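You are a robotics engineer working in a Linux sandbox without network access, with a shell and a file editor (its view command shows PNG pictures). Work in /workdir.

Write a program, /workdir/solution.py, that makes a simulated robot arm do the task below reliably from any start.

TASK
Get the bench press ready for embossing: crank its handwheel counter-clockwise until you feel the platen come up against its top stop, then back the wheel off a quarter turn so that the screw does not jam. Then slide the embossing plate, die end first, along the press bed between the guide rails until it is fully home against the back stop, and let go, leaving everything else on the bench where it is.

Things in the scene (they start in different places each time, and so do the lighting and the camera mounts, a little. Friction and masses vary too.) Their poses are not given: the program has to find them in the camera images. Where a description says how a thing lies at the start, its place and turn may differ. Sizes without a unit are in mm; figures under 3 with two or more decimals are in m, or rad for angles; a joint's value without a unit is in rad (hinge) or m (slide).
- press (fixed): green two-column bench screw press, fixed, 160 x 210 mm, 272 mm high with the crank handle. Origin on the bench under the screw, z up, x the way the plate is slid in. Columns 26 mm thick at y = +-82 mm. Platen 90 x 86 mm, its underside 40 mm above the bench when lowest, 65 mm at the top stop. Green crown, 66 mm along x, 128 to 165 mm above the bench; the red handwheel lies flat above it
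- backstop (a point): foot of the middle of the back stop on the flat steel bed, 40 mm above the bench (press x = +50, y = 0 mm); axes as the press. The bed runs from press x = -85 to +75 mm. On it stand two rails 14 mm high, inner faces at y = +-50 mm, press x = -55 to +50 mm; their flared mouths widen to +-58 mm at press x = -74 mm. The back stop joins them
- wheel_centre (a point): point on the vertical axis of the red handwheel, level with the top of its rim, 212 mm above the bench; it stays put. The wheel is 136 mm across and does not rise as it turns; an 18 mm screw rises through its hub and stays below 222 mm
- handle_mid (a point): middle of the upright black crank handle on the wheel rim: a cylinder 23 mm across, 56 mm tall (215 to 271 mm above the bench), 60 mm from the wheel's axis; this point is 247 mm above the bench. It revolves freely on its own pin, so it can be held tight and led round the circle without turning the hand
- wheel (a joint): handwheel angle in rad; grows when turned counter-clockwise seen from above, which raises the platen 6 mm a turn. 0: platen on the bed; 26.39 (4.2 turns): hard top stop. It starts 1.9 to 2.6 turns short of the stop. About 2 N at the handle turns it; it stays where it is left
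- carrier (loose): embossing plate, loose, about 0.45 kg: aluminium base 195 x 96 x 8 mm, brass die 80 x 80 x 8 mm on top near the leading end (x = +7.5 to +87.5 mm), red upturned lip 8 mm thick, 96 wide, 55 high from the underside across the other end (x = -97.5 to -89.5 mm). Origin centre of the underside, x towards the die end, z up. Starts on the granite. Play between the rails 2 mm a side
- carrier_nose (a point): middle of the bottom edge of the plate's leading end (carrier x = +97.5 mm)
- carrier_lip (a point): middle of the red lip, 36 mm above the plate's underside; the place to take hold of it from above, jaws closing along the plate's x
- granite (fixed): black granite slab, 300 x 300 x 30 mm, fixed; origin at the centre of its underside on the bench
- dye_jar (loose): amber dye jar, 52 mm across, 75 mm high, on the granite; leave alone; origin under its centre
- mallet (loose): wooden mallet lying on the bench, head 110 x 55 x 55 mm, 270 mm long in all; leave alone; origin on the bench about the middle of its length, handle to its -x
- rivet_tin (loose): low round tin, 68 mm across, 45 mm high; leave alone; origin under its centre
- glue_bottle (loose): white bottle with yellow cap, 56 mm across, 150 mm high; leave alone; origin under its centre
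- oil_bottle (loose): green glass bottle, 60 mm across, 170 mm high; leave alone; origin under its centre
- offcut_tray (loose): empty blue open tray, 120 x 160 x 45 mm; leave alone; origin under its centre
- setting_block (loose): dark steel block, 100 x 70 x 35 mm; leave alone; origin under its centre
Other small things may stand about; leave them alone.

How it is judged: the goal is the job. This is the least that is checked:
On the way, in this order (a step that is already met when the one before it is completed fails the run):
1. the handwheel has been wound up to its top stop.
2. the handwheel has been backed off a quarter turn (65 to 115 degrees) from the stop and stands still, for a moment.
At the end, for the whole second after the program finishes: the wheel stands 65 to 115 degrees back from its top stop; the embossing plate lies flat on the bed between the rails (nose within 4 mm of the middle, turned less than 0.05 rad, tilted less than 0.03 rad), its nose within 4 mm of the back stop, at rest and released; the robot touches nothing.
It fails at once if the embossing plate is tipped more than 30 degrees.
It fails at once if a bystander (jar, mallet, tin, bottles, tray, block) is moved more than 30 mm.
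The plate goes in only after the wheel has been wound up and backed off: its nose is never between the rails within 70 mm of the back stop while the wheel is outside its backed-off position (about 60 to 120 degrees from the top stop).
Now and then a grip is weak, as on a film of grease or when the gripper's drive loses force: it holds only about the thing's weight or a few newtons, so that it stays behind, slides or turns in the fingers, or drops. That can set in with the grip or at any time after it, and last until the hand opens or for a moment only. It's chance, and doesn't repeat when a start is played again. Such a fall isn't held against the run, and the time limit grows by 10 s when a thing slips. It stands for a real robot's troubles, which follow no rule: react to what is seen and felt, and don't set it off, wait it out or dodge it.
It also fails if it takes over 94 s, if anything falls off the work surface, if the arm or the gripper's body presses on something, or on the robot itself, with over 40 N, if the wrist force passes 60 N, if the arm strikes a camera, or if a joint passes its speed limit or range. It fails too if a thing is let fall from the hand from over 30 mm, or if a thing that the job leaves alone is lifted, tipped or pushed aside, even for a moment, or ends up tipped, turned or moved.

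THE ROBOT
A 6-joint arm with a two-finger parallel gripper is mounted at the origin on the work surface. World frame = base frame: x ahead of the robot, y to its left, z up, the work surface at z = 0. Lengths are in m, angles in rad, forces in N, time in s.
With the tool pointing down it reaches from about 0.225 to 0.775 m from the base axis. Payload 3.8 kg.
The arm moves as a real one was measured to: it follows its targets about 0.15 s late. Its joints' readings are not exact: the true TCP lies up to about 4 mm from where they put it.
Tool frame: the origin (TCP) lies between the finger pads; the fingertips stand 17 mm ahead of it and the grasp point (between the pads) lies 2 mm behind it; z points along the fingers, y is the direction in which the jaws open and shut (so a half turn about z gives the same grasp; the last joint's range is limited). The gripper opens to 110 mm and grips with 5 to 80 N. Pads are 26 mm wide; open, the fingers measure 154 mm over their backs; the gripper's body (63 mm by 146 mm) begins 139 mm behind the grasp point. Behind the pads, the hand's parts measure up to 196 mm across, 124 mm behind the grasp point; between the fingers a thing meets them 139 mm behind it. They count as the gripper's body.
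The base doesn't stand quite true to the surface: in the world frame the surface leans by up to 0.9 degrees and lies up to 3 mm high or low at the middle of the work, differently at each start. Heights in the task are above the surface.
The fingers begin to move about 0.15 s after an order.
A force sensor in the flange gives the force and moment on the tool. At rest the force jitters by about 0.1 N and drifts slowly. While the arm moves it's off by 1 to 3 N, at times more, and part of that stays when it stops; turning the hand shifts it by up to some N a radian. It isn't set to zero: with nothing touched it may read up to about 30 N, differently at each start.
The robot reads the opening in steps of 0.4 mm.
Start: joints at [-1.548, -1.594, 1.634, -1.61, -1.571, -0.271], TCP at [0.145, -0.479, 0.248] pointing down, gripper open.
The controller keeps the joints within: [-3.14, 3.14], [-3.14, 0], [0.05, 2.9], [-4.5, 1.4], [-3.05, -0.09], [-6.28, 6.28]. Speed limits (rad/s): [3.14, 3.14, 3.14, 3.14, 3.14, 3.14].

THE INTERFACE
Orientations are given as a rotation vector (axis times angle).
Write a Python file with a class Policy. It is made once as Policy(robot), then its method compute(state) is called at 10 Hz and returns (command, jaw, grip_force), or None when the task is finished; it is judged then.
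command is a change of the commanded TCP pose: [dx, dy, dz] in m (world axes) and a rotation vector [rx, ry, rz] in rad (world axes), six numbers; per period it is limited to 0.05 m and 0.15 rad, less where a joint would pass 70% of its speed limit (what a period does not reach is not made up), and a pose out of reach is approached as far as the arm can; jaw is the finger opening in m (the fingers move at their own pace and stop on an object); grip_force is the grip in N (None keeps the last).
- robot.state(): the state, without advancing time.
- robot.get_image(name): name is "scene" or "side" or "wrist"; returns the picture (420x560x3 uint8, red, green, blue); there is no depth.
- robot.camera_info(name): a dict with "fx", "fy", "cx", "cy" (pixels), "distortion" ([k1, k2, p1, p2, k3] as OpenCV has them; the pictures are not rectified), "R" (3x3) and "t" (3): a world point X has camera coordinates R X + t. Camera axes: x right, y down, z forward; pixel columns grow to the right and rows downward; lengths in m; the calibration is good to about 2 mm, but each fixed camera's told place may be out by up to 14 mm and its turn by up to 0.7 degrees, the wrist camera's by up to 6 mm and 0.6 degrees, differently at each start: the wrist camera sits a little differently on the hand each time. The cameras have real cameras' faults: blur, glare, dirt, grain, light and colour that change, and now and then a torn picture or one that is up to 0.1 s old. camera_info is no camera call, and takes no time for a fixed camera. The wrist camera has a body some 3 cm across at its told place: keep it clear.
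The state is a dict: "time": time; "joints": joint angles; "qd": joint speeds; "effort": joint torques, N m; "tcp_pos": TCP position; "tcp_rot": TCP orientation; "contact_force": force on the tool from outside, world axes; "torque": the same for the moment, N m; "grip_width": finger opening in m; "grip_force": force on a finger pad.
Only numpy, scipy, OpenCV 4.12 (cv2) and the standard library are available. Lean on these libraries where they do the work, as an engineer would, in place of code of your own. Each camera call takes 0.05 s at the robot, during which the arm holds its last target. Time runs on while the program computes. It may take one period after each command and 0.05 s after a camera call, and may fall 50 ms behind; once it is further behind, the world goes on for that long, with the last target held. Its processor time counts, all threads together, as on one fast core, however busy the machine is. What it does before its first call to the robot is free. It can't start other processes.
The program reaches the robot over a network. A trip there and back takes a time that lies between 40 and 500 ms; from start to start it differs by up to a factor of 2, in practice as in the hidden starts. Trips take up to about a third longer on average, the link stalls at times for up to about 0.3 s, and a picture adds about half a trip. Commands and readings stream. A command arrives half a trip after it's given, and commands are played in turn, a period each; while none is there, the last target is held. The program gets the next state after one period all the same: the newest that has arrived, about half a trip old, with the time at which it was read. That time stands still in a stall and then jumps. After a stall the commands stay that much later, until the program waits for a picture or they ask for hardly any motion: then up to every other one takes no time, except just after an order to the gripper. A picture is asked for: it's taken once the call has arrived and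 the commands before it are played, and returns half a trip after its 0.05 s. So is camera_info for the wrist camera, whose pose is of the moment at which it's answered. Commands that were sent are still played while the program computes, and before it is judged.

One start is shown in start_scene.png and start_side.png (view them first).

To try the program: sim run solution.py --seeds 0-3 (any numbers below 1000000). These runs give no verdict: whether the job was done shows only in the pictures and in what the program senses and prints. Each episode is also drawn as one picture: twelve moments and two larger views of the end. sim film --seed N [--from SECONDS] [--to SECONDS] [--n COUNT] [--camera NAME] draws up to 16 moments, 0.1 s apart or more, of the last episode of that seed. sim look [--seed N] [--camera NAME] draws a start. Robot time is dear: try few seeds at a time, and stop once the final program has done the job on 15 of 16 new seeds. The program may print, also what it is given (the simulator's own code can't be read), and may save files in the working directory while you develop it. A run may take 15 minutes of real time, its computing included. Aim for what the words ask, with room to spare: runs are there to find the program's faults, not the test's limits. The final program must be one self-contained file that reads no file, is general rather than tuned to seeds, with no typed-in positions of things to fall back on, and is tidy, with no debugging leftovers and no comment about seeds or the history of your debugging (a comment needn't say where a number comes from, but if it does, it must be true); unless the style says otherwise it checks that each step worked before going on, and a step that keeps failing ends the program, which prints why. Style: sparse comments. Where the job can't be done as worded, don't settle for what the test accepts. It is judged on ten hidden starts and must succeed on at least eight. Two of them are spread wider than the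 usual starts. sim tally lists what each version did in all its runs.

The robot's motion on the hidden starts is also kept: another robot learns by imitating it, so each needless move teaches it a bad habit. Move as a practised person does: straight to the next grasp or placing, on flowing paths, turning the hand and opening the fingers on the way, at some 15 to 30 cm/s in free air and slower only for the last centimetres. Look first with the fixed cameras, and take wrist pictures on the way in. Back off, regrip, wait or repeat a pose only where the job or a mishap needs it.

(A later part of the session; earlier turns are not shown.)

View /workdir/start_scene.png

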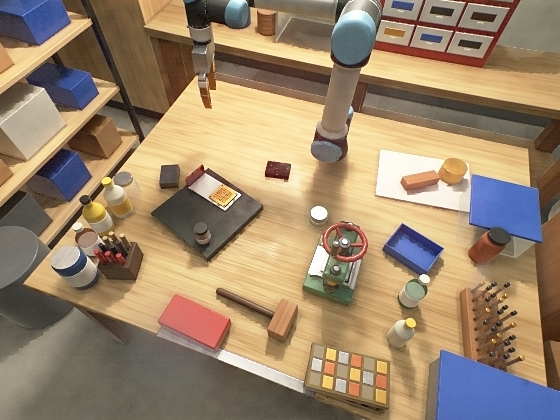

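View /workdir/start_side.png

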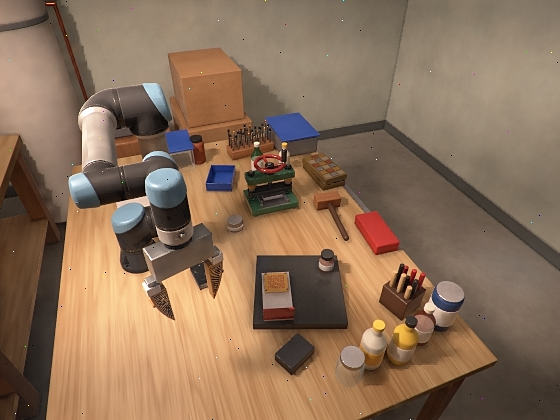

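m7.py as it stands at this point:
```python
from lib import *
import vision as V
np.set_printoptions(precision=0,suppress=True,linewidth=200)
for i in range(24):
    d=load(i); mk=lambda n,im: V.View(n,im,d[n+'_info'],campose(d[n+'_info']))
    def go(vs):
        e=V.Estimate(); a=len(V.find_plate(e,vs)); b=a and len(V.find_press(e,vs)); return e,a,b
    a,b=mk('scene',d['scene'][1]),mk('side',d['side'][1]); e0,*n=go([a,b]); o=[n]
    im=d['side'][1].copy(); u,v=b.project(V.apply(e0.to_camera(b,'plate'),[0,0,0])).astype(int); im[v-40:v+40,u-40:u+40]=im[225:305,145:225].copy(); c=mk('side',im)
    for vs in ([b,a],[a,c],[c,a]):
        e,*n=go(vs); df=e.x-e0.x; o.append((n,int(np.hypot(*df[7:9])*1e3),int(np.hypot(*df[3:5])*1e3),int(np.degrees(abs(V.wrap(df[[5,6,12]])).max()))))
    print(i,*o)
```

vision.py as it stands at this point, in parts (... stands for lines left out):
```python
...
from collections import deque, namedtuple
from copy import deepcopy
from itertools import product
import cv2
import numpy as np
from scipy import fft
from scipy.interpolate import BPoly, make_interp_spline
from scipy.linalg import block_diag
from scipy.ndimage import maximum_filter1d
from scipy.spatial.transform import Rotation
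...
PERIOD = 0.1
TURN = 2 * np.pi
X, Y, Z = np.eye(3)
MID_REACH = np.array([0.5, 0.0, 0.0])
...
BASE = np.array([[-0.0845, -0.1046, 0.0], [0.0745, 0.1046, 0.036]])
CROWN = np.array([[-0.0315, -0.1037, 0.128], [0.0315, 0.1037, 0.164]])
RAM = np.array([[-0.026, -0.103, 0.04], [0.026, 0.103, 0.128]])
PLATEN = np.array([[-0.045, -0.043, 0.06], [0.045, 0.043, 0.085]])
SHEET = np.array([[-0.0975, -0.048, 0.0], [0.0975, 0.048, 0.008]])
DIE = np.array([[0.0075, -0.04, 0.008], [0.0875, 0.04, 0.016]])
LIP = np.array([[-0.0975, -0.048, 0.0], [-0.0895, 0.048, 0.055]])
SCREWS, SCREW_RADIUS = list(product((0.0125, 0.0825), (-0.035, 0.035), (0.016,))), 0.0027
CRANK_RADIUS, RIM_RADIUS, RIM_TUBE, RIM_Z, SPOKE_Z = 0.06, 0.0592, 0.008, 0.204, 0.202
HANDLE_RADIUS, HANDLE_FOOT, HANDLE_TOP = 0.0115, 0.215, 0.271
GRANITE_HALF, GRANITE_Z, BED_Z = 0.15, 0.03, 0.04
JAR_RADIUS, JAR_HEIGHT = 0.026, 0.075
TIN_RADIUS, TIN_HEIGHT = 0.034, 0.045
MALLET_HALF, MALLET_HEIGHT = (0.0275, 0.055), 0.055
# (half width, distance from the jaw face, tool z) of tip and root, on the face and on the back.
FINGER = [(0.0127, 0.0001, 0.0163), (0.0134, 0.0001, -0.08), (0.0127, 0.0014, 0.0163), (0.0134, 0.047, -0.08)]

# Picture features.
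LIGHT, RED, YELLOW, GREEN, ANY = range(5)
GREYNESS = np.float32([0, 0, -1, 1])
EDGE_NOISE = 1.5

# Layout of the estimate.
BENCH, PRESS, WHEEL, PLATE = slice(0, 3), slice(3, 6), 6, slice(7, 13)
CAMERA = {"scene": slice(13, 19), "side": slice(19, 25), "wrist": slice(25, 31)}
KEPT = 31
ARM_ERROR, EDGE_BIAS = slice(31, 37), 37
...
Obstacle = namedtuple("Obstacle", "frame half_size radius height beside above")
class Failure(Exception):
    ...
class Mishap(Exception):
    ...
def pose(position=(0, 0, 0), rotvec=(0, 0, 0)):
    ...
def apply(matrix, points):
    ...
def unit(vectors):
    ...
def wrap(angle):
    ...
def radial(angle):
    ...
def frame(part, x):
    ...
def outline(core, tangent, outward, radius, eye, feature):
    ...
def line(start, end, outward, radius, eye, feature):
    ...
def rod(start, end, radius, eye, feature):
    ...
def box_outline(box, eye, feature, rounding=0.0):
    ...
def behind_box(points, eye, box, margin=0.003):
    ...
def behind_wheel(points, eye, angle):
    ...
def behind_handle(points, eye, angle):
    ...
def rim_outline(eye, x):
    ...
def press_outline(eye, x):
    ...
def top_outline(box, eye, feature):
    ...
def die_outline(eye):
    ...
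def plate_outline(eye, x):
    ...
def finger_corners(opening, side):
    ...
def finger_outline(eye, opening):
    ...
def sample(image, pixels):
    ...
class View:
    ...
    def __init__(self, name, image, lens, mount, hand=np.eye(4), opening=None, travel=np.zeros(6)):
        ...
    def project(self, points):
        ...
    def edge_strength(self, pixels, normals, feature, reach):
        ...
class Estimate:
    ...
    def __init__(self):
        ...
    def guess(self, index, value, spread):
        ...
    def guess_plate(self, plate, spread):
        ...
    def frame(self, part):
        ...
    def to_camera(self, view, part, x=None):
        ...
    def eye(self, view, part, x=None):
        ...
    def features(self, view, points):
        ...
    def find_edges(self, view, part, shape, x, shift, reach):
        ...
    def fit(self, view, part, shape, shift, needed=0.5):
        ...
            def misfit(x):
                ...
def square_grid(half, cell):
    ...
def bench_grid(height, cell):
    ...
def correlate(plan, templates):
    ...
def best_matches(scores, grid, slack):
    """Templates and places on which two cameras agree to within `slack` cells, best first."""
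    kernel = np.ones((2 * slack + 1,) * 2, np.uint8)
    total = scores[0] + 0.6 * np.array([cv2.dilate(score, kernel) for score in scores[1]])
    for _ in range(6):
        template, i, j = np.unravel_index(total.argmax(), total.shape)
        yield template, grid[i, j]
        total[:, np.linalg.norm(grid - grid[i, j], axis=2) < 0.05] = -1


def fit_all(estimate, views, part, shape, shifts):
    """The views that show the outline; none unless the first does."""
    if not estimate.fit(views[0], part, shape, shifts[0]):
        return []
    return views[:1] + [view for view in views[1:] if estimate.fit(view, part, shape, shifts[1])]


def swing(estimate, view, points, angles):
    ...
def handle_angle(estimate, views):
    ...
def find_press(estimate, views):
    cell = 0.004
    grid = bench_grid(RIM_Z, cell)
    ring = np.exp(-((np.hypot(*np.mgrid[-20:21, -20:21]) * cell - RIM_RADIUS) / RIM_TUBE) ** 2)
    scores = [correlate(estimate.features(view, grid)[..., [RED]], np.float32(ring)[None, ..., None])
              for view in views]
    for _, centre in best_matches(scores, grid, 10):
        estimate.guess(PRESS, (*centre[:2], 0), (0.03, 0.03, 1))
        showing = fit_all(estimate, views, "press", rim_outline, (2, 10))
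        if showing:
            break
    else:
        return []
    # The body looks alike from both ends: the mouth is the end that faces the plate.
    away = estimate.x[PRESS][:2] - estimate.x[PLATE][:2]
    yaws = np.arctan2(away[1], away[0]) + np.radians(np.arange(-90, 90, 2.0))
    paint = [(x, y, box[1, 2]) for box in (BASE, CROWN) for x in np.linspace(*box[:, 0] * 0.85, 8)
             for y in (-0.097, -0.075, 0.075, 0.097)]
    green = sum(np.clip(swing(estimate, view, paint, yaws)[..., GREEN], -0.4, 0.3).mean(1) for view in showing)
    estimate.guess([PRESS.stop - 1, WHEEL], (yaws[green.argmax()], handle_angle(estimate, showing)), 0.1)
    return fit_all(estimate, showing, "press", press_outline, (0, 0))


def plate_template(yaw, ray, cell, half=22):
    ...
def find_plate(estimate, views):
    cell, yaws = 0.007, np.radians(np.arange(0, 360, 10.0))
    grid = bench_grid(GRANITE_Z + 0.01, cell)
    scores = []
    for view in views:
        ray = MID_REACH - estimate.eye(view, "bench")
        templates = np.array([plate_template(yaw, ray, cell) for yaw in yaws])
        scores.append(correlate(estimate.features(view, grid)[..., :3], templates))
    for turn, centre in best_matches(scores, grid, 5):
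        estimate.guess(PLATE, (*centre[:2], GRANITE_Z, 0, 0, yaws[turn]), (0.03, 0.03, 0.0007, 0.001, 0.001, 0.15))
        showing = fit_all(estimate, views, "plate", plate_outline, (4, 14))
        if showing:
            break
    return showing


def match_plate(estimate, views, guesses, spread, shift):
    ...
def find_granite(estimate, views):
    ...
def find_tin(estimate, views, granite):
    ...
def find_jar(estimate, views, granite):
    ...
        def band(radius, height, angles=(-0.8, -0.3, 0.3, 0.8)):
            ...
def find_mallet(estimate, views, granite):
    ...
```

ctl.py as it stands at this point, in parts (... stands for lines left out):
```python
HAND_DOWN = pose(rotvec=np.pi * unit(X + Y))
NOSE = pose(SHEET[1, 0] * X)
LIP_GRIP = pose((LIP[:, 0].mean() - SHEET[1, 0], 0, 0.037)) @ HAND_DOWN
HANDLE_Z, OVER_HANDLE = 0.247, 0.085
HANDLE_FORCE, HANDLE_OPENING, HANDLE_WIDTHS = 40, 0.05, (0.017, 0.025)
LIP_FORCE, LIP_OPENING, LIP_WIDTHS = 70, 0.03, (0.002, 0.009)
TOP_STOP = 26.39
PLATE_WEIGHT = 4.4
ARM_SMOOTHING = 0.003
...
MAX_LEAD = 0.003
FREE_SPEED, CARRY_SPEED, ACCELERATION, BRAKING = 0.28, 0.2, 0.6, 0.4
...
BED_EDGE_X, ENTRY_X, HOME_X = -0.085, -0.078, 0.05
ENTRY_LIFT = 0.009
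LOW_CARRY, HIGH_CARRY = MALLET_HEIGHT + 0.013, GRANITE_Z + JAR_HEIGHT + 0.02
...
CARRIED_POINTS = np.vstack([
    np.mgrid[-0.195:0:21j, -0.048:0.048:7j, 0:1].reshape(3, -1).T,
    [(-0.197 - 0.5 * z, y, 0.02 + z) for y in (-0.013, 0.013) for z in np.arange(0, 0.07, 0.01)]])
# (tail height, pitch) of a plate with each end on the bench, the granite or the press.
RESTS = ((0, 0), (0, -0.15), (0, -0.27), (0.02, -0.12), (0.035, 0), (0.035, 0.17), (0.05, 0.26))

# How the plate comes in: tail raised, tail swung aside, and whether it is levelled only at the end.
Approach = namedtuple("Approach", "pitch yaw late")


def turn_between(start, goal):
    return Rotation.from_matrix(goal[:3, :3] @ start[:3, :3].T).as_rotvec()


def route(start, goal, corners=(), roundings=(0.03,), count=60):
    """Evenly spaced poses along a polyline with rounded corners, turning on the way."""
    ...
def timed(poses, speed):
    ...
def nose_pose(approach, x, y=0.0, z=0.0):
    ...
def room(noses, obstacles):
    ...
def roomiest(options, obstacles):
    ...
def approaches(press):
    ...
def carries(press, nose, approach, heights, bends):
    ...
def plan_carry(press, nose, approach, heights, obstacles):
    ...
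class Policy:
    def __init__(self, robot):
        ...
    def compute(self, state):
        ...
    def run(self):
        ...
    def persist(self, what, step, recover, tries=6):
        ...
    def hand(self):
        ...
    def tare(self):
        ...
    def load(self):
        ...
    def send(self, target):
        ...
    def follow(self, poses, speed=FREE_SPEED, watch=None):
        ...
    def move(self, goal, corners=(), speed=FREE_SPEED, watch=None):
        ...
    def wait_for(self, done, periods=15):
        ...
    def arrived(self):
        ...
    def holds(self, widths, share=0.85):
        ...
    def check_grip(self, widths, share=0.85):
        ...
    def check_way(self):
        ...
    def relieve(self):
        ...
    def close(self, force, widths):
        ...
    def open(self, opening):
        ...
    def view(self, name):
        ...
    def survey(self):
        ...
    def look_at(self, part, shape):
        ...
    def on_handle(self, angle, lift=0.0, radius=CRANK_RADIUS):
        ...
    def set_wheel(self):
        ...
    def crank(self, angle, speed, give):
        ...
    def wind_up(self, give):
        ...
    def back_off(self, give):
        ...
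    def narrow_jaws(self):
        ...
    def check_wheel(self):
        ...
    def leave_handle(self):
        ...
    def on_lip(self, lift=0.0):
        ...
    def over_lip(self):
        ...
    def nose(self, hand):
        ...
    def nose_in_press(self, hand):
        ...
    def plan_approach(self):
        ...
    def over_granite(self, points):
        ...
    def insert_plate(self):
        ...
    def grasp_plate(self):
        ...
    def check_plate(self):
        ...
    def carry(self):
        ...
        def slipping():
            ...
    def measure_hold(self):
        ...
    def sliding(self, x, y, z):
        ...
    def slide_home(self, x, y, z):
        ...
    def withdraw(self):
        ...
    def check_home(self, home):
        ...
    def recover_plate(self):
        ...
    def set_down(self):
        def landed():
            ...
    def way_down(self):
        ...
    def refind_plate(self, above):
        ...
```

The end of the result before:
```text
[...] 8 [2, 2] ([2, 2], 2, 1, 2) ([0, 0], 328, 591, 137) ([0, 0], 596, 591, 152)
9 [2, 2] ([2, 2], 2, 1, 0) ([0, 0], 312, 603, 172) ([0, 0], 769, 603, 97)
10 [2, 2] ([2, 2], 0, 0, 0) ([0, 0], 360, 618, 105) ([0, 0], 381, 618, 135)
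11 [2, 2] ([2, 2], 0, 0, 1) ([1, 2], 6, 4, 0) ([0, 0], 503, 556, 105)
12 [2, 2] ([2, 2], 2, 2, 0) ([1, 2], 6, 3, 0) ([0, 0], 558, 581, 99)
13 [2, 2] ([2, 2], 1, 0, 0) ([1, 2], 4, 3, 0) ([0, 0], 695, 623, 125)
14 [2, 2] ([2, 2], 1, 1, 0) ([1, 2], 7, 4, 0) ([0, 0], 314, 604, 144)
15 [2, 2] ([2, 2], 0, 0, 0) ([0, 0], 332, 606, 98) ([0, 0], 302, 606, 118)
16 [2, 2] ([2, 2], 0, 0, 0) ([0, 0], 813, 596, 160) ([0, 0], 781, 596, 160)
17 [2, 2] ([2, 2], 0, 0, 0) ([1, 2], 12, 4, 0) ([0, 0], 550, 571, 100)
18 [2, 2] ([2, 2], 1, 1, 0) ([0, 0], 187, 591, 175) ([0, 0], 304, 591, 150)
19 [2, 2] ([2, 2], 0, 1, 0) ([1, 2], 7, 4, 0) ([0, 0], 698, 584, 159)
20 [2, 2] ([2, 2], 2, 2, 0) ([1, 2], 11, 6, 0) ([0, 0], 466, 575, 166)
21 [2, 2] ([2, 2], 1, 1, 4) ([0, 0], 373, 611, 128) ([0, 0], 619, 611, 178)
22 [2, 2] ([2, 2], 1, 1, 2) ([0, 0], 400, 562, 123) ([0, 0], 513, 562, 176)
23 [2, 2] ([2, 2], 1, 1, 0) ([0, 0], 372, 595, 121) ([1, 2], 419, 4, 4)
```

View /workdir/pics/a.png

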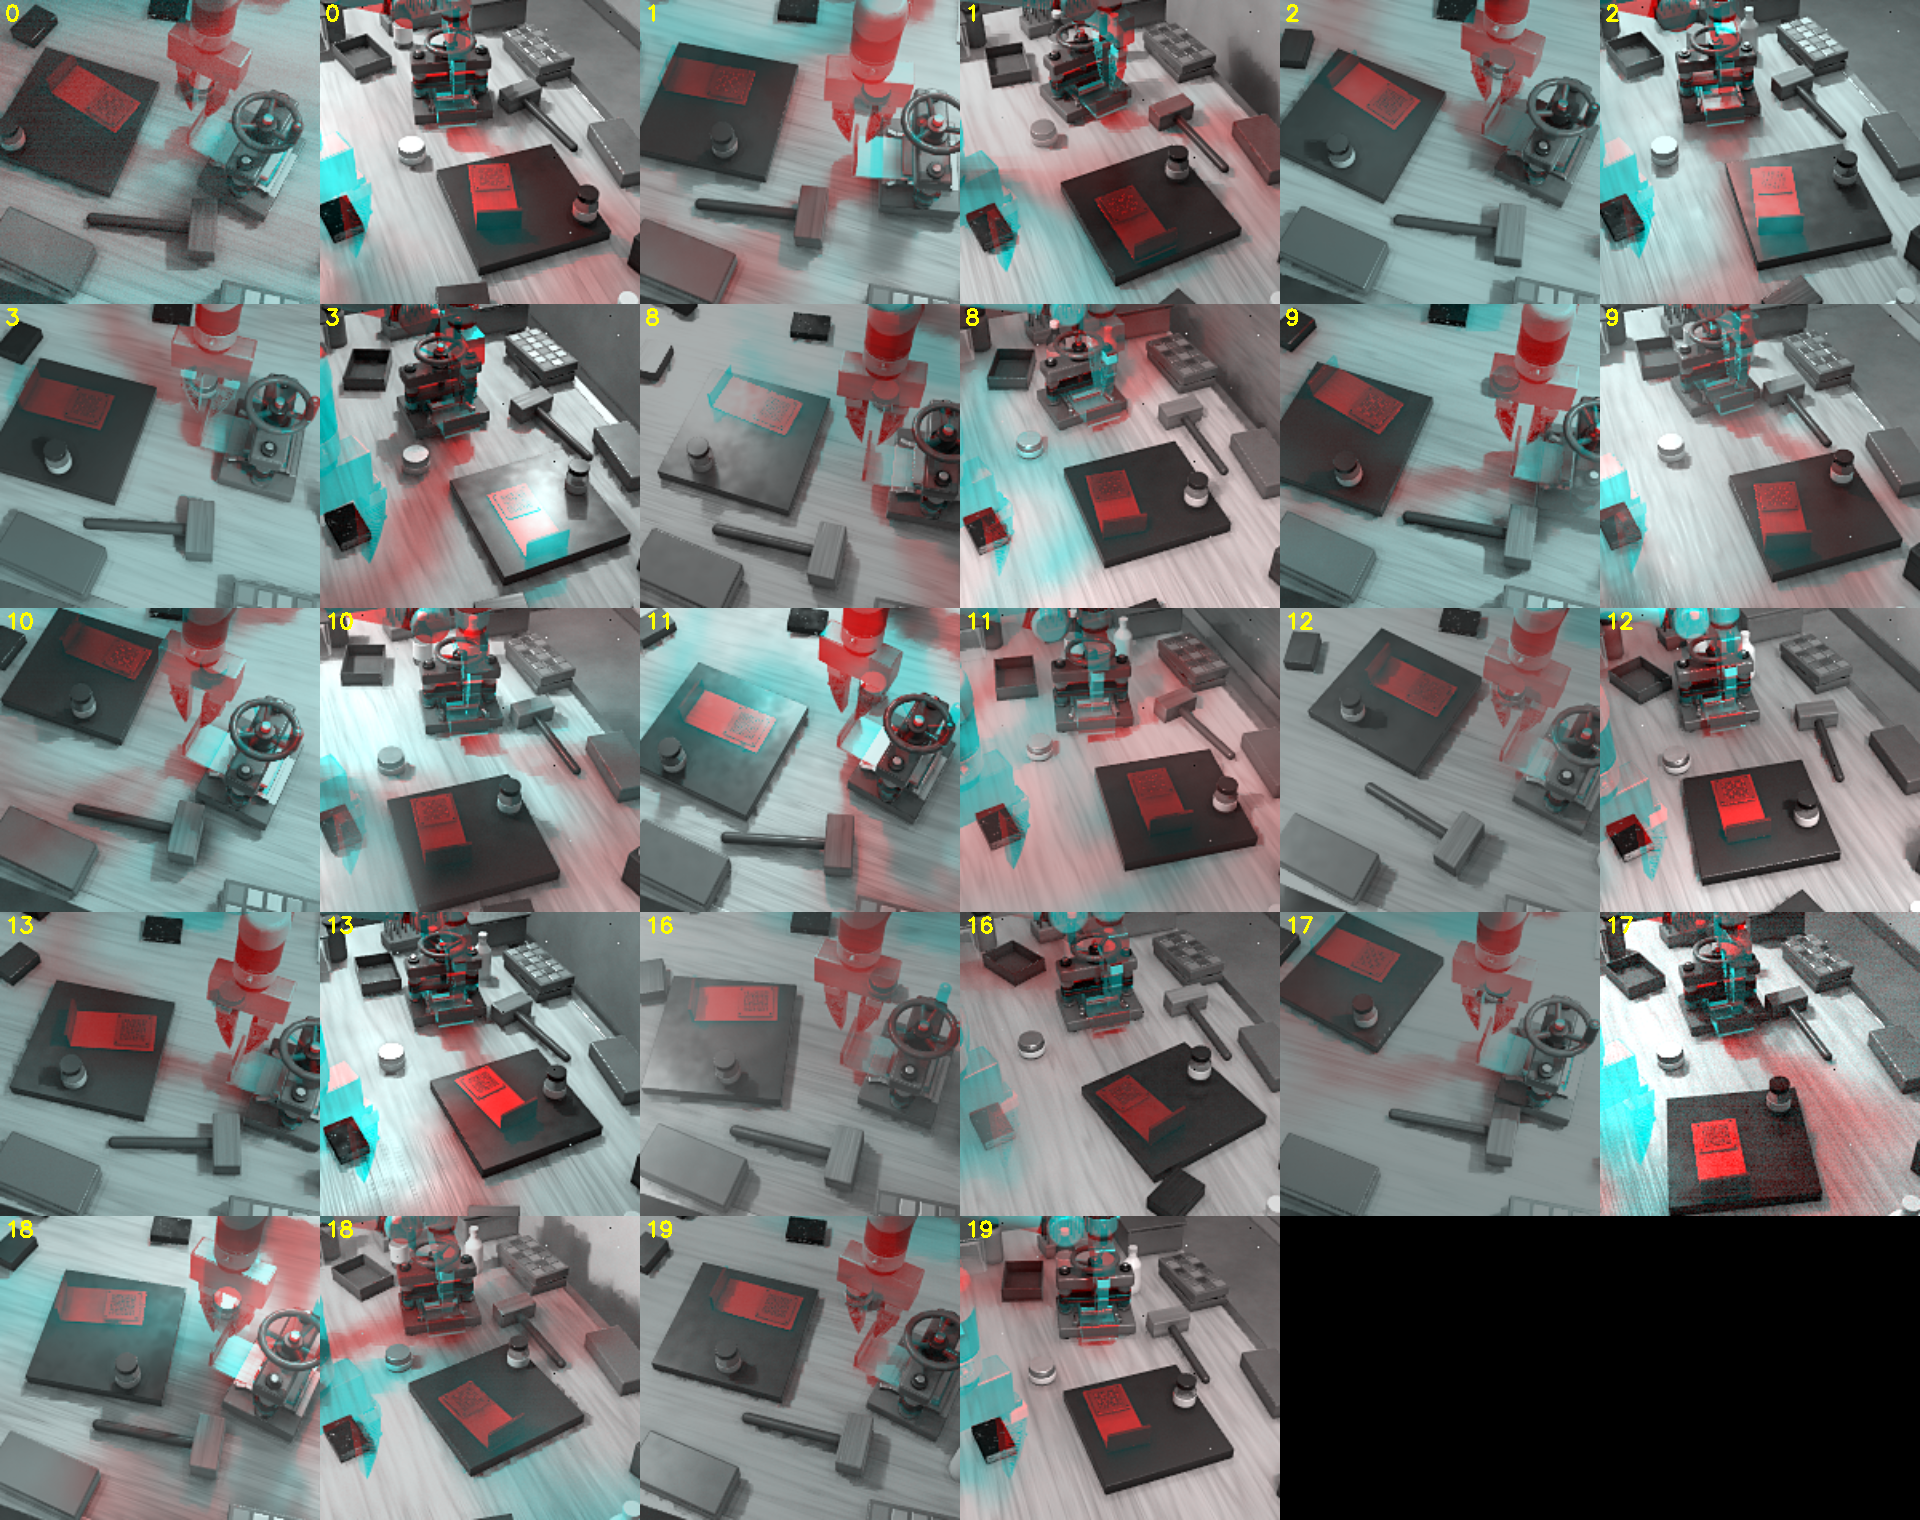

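```bash
cd /workdir; python3 - <<'E'
s=open('vision.py').read()
s=s.replace("np.array([cv2.dilate(score, kernel) for score in scores[1]])\n    for _ in range(6)","np.maximum([cv2.dilate(score, kernel) for score in scores[1]], 0.35)\n    for _ in range(20)")
s=s.replace("shape, shifts[0]):","shape, shifts[0], needed):").replace("shape, shifts):","shape, shifts, needed=0.5):").replace("plate_outline, (4, 14))","plate_outline, (4, 14), 0.6)").replace("rim_outline, (2, 10))","rim_outline, (2, 10), 0.45)")
open('vision.py','w').write(s)
E
OPENBLAS_NUM_THREADS=1 python3 m7.py
cat > build.py <<'E'
import re
v=open('vision.py').read(); c=open('ctl.py').read()
i=c.index("def turn_between"); consts=c[:i].strip('\n')
s=v.replace("# Picture features.",consts+"\n\n# Picture features.")+"\n\n"+c[i:]
s=''.join(l for l in s.splitlines(True) if '#DBG' not in l)
s=re.sub(r'\n{4,}','\n\n\n',s).rstrip()+'\n'
open('solution.py','w').write(s)
E
python3 build.py; wc solution.py; awk 'length>120{print FILENAME": "FNR}' solution.py; sed -n 1,130p solution.py; sed -n '/^class Policy/,/# The plate$/p' solution.py
```

```text
0 [2, 2] ([2, 2], 0, 1, 0) ([1, 2], 9, 6, 0) ([0, 0], 399, 584, 77)
1 [2, 2] ([2, 2], 2, 1, 0) ([0, 0], 264, 605, 101) ([0, 0], 537, 605, 164)
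2 [2, 2] ([2, 2], 0, 0, 2) ([1, 2], 2, 1, 0) ([0, 0], 706, 569, 152)
3 [2, 2] ([2, 2], 1, 2, 0) ([1, 2], 5, 3, 0) ([0, 0], 333, 553, 141)
4 [2, 2] ([2, 2], 1, 1, 1) ([1, 2], 11, 6, 4) ([0, 0], 297, 590, 79)
5 [2, 2] ([2, 2], 0, 1, 0) ([1, 2], 5, 2, 0) ([0, 0], 350, 609, 143)
6 [2, 2] ([2, 2], 0, 0, 0) ([1, 2], 8, 3, 0) ([0, 0], 284, 600, 172)
7 [2, 2] ([2, 2], 1, 0, 0) ([1, 2], 6, 4, 0) ([0, 0], 276, 596, 122)
8 [2, 2] ([2, 2], 2, 1, 2) ([1, 2], 13, 8, 1) ([0, 0], 200, 591, 177)
9 [2, 2] ([2, 2], 2, 1, 0) ([1, 2], 10, 7, 0) ([0, 0], 213, 603, 172)
10 [2, 2] ([2, 2], 0, 0, 0) ([1, 2], 11, 6, 1) ([0, 0], 302, 618, 85)
11 [2, 2] ([2, 2], 0, 0, 1) ([1, 2], 6, 4, 0) ([0, 0], 494, 556, 154)
12 [2, 2] ([2, 2], 2, 2, 0) ([1, 2], 6, 3, 0) ([0, 0], 378, 581, 159)
13 [2, 2] ([2, 2], 1, 0, 0) ([1, 2], 3, 2, 0) ([0, 0], 649, 623, 152)
14 [2, 2] ([2, 2], 1, 1, 0) ([1, 2], 7, 4, 0) ([0, 0], 774, 604, 144)
15 [2, 2] ([2, 2], 0, 0, 0) ([1, 2], 6, 4, 0) ([0, 0], 317, 606, 98)
16 [2, 2] ([2, 2], 0, 0, 0) ([1, 2], 11, 7, 0) ([0, 0], 258, 596, 160)
17 [2, 2] ([2, 2], 0, 0, 0) ([1, 2], 12, 4, 0) ([0, 0], 435, 571, 160)
18 [2, 2] ([2, 2], 1, 1, 0) ([1, 2], 13, 9, 0) ([0, 0], 775, 591, 150)
19 [2, 2] ([2, 2], 0, 1, 0) ([1, 2], 7, 4, 0) ([0, 0], 453, 584, 150)
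20 [2, 2] ([2, 2], 2, 2, 0) ([1, 2], 11, 6, 0) ([0, 0], 725, 575, 143)
21 [2, 2] ([2, 2], 1, 1, 4) ([1, 2], 2, 1, 2) ([0, 0], 374, 611, 158)
22 [2, 2] ([2, 2], 1, 1, 2) ([1, 2], 5, 3, 1) ([0, 0], 436, 562, 95)
23 [2, 2] ([2, 2], 1, 1, 0) ([1, 2], 9, 6, 0) ([0, 0], 787, 595, 79)
 1195  6919 58001 solution.py
"""Wind the bench press up, back it off a quarter turn and slide the embossing plate home."""
from collections import deque, namedtuple
from copy import deepcopy
from itertools import product

import cv2
import numpy as np
from scipy import fft
from scipy.interpolate import BPoly, make_interp_spline
from scipy.linalg import block_diag
from scipy.ndimage import maximum_filter1d
from scipy.spatial.transform import Rotation

cv2.setNumThreads(1)

PERIOD = 0.1
TURN = 2 * np.pi
X, Y, Z = np.eye(3)
MID_REACH = np.array([0.5, 0.0, 0.0])

# Boxes are (low corner, high corner) in the frame of their part.
BASE = np.array([[-0.0845, -0.1046, 0.0], [0.0745, 0.1046, 0.036]])
CROWN = np.array([[-0.0315, -0.1037, 0.128], [0.0315, 0.1037, 0.164]])
RAM = np.array([[-0.026, -0.103, 0.04], [0.026, 0.103, 0.128]])
PLATEN = np.array([[-0.045, -0.043, 0.06], [0.045, 0.043, 0.085]])
SHEET = np.array([[-0.0975, -0.048, 0.0], [0.0975, 0.048, 0.008]])
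DIE = np.array([[0.0075, -0.04, 0.008], [0.0875, 0.04, 0.016]])
LIP = np.array([[-0.0975, -0.048, 0.0], [-0.0895, 0.048, 0.055]])
SCREWS, SCREW_RADIUS = list(product((0.0125, 0.0825), (-0.035, 0.035), (0.016,))), 0.0027
CRANK_RADIUS, RIM_RADIUS, RIM_TUBE, RIM_Z, SPOKE_Z = 0.06, 0.0592, 0.008, 0.204, 0.202
HANDLE_RADIUS, HANDLE_FOOT, HANDLE_TOP = 0.0115, 0.215, 0.271
GRANITE_HALF, GRANITE_Z, BED_Z = 0.15, 0.03, 0.04
JAR_RADIUS, JAR_HEIGHT = 0.026, 0.075
TIN_RADIUS, TIN_HEIGHT = 0.034, 0.045
MALLET_HALF, MALLET_HEIGHT = (0.0275, 0.055), 0.055
# (half width, distance from the jaw face, tool z) of tip and root, on the face and on the back.
FINGER = [(0.0127, 0.0001, 0.0163), (0.0134, 0.0001, -0.08), (0.0127, 0.0014, 0.0163), (0.0134, 0.047, -0.08)]

# Hand poses: fingers down, jaws closing along the part's x.
HAND_DOWN = pose(rotvec=np.pi * unit(X + Y))
NOSE = pose(SHEET[1, 0] * X)
LIP_GRIP = pose((LIP[:, 0].mean() - SHEET[1, 0], 0, 0.037)) @ HAND_DOWN
HANDLE_Z, OVER_HANDLE = 0.247, 0.085
HANDLE_FORCE, HANDLE_OPENING, HANDLE_WIDTHS = 40, 0.05, (0.017, 0.025)
LIP_FORCE, LIP_OPENING, LIP_WIDTHS = 70, 0.03, (0.002, 0.009)

TOP_STOP = 26.39
PLATE_WEIGHT = 4.4
ARM_SMOOTHING = 0.003
# Near a stop the target leads the hand by no more than this, which bounds the force however late the readings are.
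MAX_LEAD = 0.003
FREE_SPEED, CARRY_SPEED, ACCELERATION, BRAKING = 0.28, 0.2, 0.6, 0.4

# Press x of the plate's nose.
BED_EDGE_X, ENTRY_X, HOME_X = -0.085, -0.078, 0.05
ENTRY_LIFT = 0.009
LOW_CARRY, HIGH_CARRY = MALLET_HEIGHT + 0.013, GRANITE_Z + JAR_HEIGHT + 0.02

# The underside of the plate and the back of the outer finger, seen from the nose.
CARRIED_POINTS = np.vstack([
    np.mgrid[-0.195:0:21j, -0.048:0.048:7j, 0:1].reshape(3, -1).T,
    [(-0.197 - 0.5 * z, y, 0.02 + z) for y in (-0.013, 0.013) for z in np.arange(0, 0.07, 0.01)]])

# (tail height, pitch) of a plate with each end on the bench, the granite or the press.
RESTS = ((0, 0), (0, -0.15), (0, -0.27), (0.02, -0.12), (0.035, 0), (0.035, 0.17), (0.05, 0.26))

# How the plate comes in: tail raised, tail swung aside, and whether it is levelled only at the end.
Approach = namedtuple("Approach", "pitch yaw late")

# Picture features.
LIGHT, RED, YELLOW, GREEN, ANY = range(5)
GREYNESS = np.float32([0, 0, -1, 1])
EDGE_NOISE = 1.5

# Layout of the estimate.
BENCH, PRESS, WHEEL, PLATE = slice(0, 3), slice(3, 6), 6, slice(7, 13)
CAMERA = {"scene": slice(13, 19), "side": slice(19, 25), "wrist": slice(25, 31)}
KEPT = 31
ARM_ERROR, EDGE_BIAS = slice(31, 37), 37

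# A rectangle with rounded rim, and the room it is to be given beside and above it.
Obstacle = namedtuple("Obstacle", "frame half_size radius height beside above")


class Failure(Exception):
    """The job cannot go on."""


class Mishap(Exception):
    """A step went wrong and may be tried again."""


def pose(position=(0, 0, 0), rotvec=(0, 0, 0)):
    matrix = np.eye(4)
    matrix[:3, :3] = cv2.Rodrigues(np.array(rotvec, float))[0]
    matrix[:3, 3] = position
    return matrix


def apply(matrix, points):
    return np.asarray(points) @ matrix[:3, :3].T + matrix[:3, 3]


def unit(vectors):
    return vectors / (np.linalg.norm(vectors, axis=-1, keepdims=True) + 1e-12)


def wrap(angle):
    return (angle + np.pi) % TURN - np.pi


def radial(angle):
    return np.stack([np.cos(angle), np.sin(angle), np.zeros_like(angle)], -1)


def frame(part, x):
    """World pose of the bench, the press or the plate under the estimate `x`."""
    bench = pose(MID_REACH + x[0] * Z, (x[1], x[2], 0))
    bench[:3, 3] -= bench[:3, :3] @ MID_REACH
    if part == "press":
        return bench @ pose((*x[PRESS][:2], 0), x[PRESS][2] * Z)
    if part == "plate":
        roll, pitch, yaw = x[PLATE][3:]
        return bench @ pose(x[PLATE][:3], yaw * Z) @ pose(rotvec=pitch * Y) @ pose(rotvec=roll * X)
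    return bench


# Outlines: one row of (point, tangent, outward direction, feature) per sample.

def outline(core, tangent, outward, radius, eye, feature):
class Policy:
    def __init__(self, robot):
        self.robot, self.estimate = robot, Estimate()
        self.state = self.target = self.zero = self.granite = None
        self.fresh = True
        self.jaw, self.grip = 0.11, HANDLE_FORCE
        self.cameras, self.first_views = {}, []
        self.likely_stops, self.rest = [], None
        self.obstacles, self.approach, self.heights = [], None, None
        self.held, self.weight = LIP_GRIP, -PLATE_WEIGHT * Z
        self.steps = self.run()

    def compute(self, state):
        self.fresh = self.state is None or state["time"] > self.state["time"]
        if self.fresh:
            self.state = state
        try:
            return next(self.steps, None)
        except Failure as reason:
            print(f"Stopped: {reason}")
            return None

    def run(self):
        self.target = self.hand()
        self.survey()
        yield from self.persist("setting the wheel", self.set_wheel, self.leave_handle)
        yield from self.look_at("plate", plate_outline)
        self.plan_approach()
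        yield from self.persist("inserting the plate", self.insert_plate, self.recover_plate)
        print("Done: the wheel is a quarter turn off its top stop and the plate is home.")

    def persist(self, what, step, recover, tries=6):
        for left in reversed(range(tries)):
            try:
                return (yield from step())
            except Mishap as reason:
                print(f"At {self.state['time']:.1f} s, {what}: {reason}")
                yield from recover()
                if not left:
                    raise Failure(f"{what} failed {tries} times, last because {reason}")

    # Arm and hand

    def hand(self):
        return pose(self.state["tcp_pos"], self.state["tcp_rot"])

    def tare(self):
        self.zero = np.array([self.state["contact_force"], self.state["torque"]])

    def load(self):
        """Force and moment since the last tare, in press axes."""
        wrench = np.array([self.state["contact_force"], self.state["torque"]]) - self.zero
        return wrench @ self.estimate.frame("press")[:3, :3]

    def send(self, target):
        command = np.r_[target[:3, 3] - self.target[:3, 3], turn_between(self.target, target)]
        self.target = target
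        yield command, self.jaw, self.grip

    def follow(self, poses, speed=FREE_SPEED, watch=None):
        """Returns whether the end was reached before `watch` called a halt."""
        for target in timed(poses, speed):
            yield from self.send(target)
            if watch and watch():
                return False
        return True

    def move(self, goal, corners=(), speed=FREE_SPEED, watch=None):
        yield from self.follow(route(self.target, goal, corners), speed, watch)

    def wait_for(self, done, periods=15):
        for _ in range(periods):
            yield from self.send(self.target)
            if done():
                return True
        return False

    def arrived(self):
        return np.linalg.norm(self.state["tcp_pos"] - self.target[:3, 3]) < 0.003

    def holds(self, widths, share=0.85):
        return widths[0] < self.state["grip_width"] < widths[1] and self.state["grip_force"] > share * self.grip

    def check_grip(self, widths, share=0.85):
        if not self.holds(widths, share):
            raise Mishap(f"the grip gave way ({self.state['grip_width'] * 1000:.1f} mm, "
                         f"{self.state['grip_force']:.0f} N)")

    def check_way(self):
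        if np.linalg.norm(self.load()[0]) > 18:
            raise Mishap("something is in the way")

    def relieve(self):
        """Take the target back to a hand that is being held up."""
        if np.linalg.norm(self.load()[0]) > 15:
            lead = np.clip(self.target[:3, 3] - self.state["tcp_pos"], -0.028, 0.028)
            yield from self.send(pose(-lead) @ self.target)

    def close(self, force, widths):
        self.jaw, self.grip = 0.0, force
        yield from self.wait_for(lambda: self.holds(widths), 12)
        self.check_grip(widths)

    def open(self, opening):
        self.jaw = opening
        if not (yield from self.wait_for(lambda: self.state["grip_width"] > opening - 0.02
                                         and self.state["grip_force"] < 0.5, 25)):
            raise Failure("the fingers do not open")

    # Looking

    def view(self, name):
        image = self.robot.get_image(name)
        if name != "wrist":
            return View(name, image, *self.cameras[name])
        self.state = self.robot.state()
        hand = self.hand()
        travel = np.r_[3 * np.linalg.solve(hand, self.target)[:3, 3], 0, 0, 0] * (self.jaw > 0)
        return View(name, image, *self.cameras[name], hand, self.state["grip_width"], travel)

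    def survey(self):
        for name in CAMERA:
            lens, world_to_camera = self.robot.camera_info(name), np.eye(4)
            world_to_camera[:3] = np.column_stack([lens["R"], lens["t"]])
            self.cameras[name] = lens, np.linalg.inv(world_to_camera @ (self.hand() if name == "wrist" else np.eye(4)))
        for needed, names in product((2, 1), (("scene", "side"), ("side", "scene"))):
            self.estimate, self.first_views = Estimate(), [self.view(name) for name in names]
            if all(len(find(self.estimate, self.first_views)) >= needed for find in (find_plate, find_press)):
                break
        else:
            raise Failure("the fixed cameras do not show the press and the plate")
        # The fingers in its picture tell how the wrist camera sits on the hand.
        for needed in (0.6, 0.5, 0.3):
            view = self.view("wrist")
            if self.estimate.fit(view, "hand", lambda eye, x: finger_outline(eye, view.opening), 20, needed):
                return
        raise Failure("the wrist camera does not show the fingers")

    def look_at(self, part, shape):
        for needed in (0.6, 0.55, 0.45, 0.4, 0.35):
            yield from self.send(self.target)
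            view = self.view("wrist")
            if part == "press":
                angle = self.estimate.x[WHEEL]
                self.estimate.guess(WHEEL, angle, 0.1)
                if self.likely_stops or needed < 0.6:
                    aligned = deepcopy(self.estimate)
                    aligned.fit(view, part, rim_outline, 50, 0.3)
                    self.estimate.x[WHEEL] += wrap(handle_angle(aligned, [view, self.view("scene")]) - angle)
            if self.estimate.fit(view, part, shape, 50, needed):
                return self.tare()
        raise Failure(f"the wrist camera does not show the {part} where it was expected")

    # The handwheel

    def on_handle(self, angle, lift=0.0, radius=CRANK_RADIUS):
        place = radius * radial(angle - self.estimate.x[PRESS][2]) + (HANDLE_Z + lift) * Z
        return self.estimate.frame("press") @ pose(place) @ HAND_DOWN

    def set_wheel(self):
        x = self.estimate.x
        above = self.on_handle(x[WHEEL], OVER_HANDLE)
        rise = [(*self.target[:2, 3], above[2, 3])] if self.target[2, 3] < HANDLE_FOOT else []
        yield from self.move(above, rise)
        yield from self.look_at("press", press_outline)
        if self.rest is not None and abs(x[WHEEL] - self.rest) < 0.15:
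            yield from self.move(self.over_lip(), watch=self.narrow_jaws)
            return
        self.jaw = HANDLE_OPENING
        yield from self.move(self.on_handle(x[WHEEL]), [self.on_handle(x[WHEEL], 0.055)[:3, 3]], watch=self.check_way)
        yield from self.close(HANDLE_FORCE, HANDLE_WIDTHS)
        give = np.zeros(3)
        if self.rest is None:
            yield from self.wind_up(give)
            self.rest = x[WHEEL] - TURN / 4
        yield from self.back_off(give)
        yield from self.open(HANDLE_OPENING)
        yield from self.move(self.over_lip(), [self.on_handle(self.rest, OVER_HANDLE)[:3, 3]], watch=self.narrow_jaws)
        self.check_wheel()

    def crank(self, angle, speed, give):
        """Lead the handle one step, yielding to its pull by `give`; returns the drag that is felt."""
        x, press = self.estimate.x, self.estimate.frame("press")
        # The arm cuts curves short, so the circle is commanded a little wide.
        target = self.on_handle(angle, radius=CRANK_RADIUS * (1 + ARM_SMOOTHING * speed ** 2))
        yield from self.send(pose(press[:3, :3] @ give) @ target)
        self.check_grip(HANDLE_WIDTHS, 0.6)
        out = unit((apply(np.linalg.inv(press), self.state["tcp_pos"]) - give) * (X + Y))
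        x[WHEEL] = angle + wrap(np.arctan2(out[1], out[0]) + x[PRESS][2] - angle)
        force = self.load()[0]
        if np.linalg.norm(force) > 38:
            raise Mishap("the handle binds")
        if self.fresh:
            give += 2e-5 * (force @ out) * out + 7e-6 * force[2] * Z
            np.clip(give, -0.006, 0.006, out=give)
        return -force @ np.cross(Z, out)

    def wind_up(self, give):
        """Crank briskly, and gently wherever the stop may come, until it is felt."""
        x = self.estimate.x
        if not self.likely_stops:
            earliest = x[WHEEL] + 1.65 * TURN
            first = earliest + (x[PRESS][2] + TOP_STOP - earliest) % TURN
            self.likely_stops = [first, first + TURN]
        angle, speed, drags = x[WHEEL], 0.0, deque([3.0] * 5, 25)
        for _ in range(250):
            ahead = [stop for stop in self.likely_stops if x[WHEEL] < stop + 0.3]
            if not ahead:
                break
            free = min(ahead) - 0.04 - angle
            speed = min(speed + 0.6, 2.6, max(0.17, np.sqrt(10 * max(free, 0) + 0.06) - 0.25))
            angle = min(angle + speed * PERIOD, max(angle, angle + free, x[WHEEL] + MAX_LEAD / CRANK_RADIUS))
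            drag = yield from self.crank(angle, speed, give)
            if drag > np.median(drags) + 7 and x[WHEEL] > min(ahead) - 0.15:
                return
            if drag > np.median(drags) + 14:
                self.likely_stops.append(x[WHEEL] - 0.1)
                raise Mishap("the wheel stopped sooner than expected")
            if speed > 0.3:
                drags.append(drag)
        raise Failure("the wheel's top stop was never felt")

    def back_off(self, give):
        start = self.estimate.x[WHEEL]
        periods = int(10 * np.sqrt(abs(self.rest - start))) + 1
        for share in np.arange(1, periods + 1) / periods:
            yield from self.crank(start + (self.rest - start) * share ** 2 * (3 - 2 * share), 0, give)
        yield from self.wait_for(self.arrived, 6)
        self.check_grip(HANDLE_WIDTHS)

    def narrow_jaws(self):
        if np.linalg.norm(self.target[:2, 3] - self.estimate.x[PRESS][:2]) > 2 * CRANK_RADIUS:
            self.jaw = LIP_OPENING

    def check_wheel(self):
        """The spokes must be seen where the hand left them."""
        for _ in range(3):
            view, seen = self.view("scene"), deepcopy(self.estimate)
            seen.guess(WHEEL, self.rest + wrap(3 * (handle_angle(seen, [view]) - self.rest)) / 3, 0.1)
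            seen.fit(view, "press", press_outline, 0, 0.35)
            if abs(seen.x[WHEEL] - self.rest) < np.radians(14):
                return
        raise Mishap("the wheel does not stand a quarter turn from its stop")

    def leave_handle(self):
        height = self.on_handle(0, OVER_HANDLE)[2, 3]
        if HANDLE_FOOT < self.target[2, 3]:
            yield from self.relieve()
            yield from self.open(HANDLE_OPENING)
            yield from self.move(pose((height - self.target[2, 3]) * Z) @ self.target)

    # The plate
```

```bash
cd /workdir; python3 - <<'E'
s=open('vision.py').read()
i=s.index("def pose("); j=s.index("def frame(part"); h=s[i:j]; s=s[:i]+s[j:]
s=s.replace("# Boxes are (low","\n"+h+"# Boxes are (low")
open('vision.py','w').write(s)
s=open('ctl.py').read()
s=s.replace("        travel = np.r_[3","        # A hand that is still settling makes the pose doubtful along its way, except to what it holds.\n        travel = np.r_[3")
s=s.replace("TOP_STOP = 26.39\n","# The handle lies along the press's x at wheel angle 0.\nTOP_STOP = 26.39\n")
open('ctl.py','w').write(s)
E
python3 build.py; python3 -c "import solution"; python3 - <<'E'
import ast,collections
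t=ast.parse(open('/workdir/solution.py').read()); c=collections.Counter(n.id for n in ast.walk(t) if isinstance(n,ast.Name) and isinstance(n.ctx,ast.Load))+collections.Counter(n.attr for n in ast.walk(t) if isinstance(n,ast.Attribute))
print({n.id for n in ast.walk(t) if isinstance(n,ast.Name) and not c[n.id]},{n.name for n in ast.walk(t) if isinstance(n,(ast.FunctionDef,ast.alias)) and not c[n.name]})
E
sim run solution.py --seeds 1000-1007 | sed 's/(forces smoothed.*limit)//' | grep -v printed:
```

```text
{'_'} {'__init__', 'compute', 'numpy'}
seed 1000: ran (29.53 s, 0.36 s of it while the program computed)
  peaks : {'wrist_N': 20.04, 'joint_speed': 0.24}
    Done: the wheel is a quarter turn off its top stop and the plate is home.
seed 1001: ran (30.63 s, 0.56 s of it while the program computed)
  peaks : {'wrist_N': 15.0, 'joint_speed': 0.21}
    At 21.5 s, the plate has shifted 13 mm and 0 degrees in the fingers
    Done: the wheel is a quarter turn off its top stop and the plate is home.
seed 1002: ran (28.07 s, 0.3 s of it while the program computed)
  peaks : {'wrist_N': 18.18, 'joint_speed': 0.23}
    Done: the wheel is a quarter turn off its top stop and the plate is home.
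seed 1003: ran (28.42 s, 0.38 s of it while the program computed)
  peaks : {'wrist_N': 24.33, 'joint_speed': 0.25}
    Done: the wheel is a quarter turn off its top stop and the plate is home.
seed 1004: ran (26.25 s, 0.32 s of it while the program computed)
  peaks : {'wrist_N': 19.32, 'joint_speed': 0.26}
    Done: the wheel is a quarter turn off its top stop and the plate is home.
seed 1005: ran (29.03 s, 0.38 s of it while the program computed)
  peaks : {'wrist_N': 18.61, 'joint_speed': 0.23}
    Done: the wheel is a quarter turn off its top stop and the plate is home.
seed 1006: ran (28.53 s, 0.36 s of it while the program computed)
  peaks : {'wrist_N': 19.06, 'joint_speed': 0.23}
    Done: the wheel is a quarter turn off its top stop and the plate is home.
seed 1007: ran (28.39 s, 0.38 s of it while the program computed)
  peaks : {'wrist_N': 20.37, 'joint_speed': 0.26}
    Done: the wheel is a quarter turn off its top stop and the plate is home.
seed 1000 drawn, picture: /workdir/pics/film_68_1000.png
seed 1001 drawn, picture: /workdir/pics/film_68_1001.png
seed 1002 drawn, picture: /workdir/pics/film_68_1002.png
seed 1003 drawn, picture: /workdir/pics/film_68_1003.png
seed 1004 drawn, picture: /workdir/pics/film_68_1004.png
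seed 1005 drawn, picture: /workdir/pics/film_68_1005.png
seed 1006 drawn, picture: /workdir/pics/film_68_1006.png
seed 1007 drawn, picture: /workdir/pics/film_68_1007.png
8 run
```

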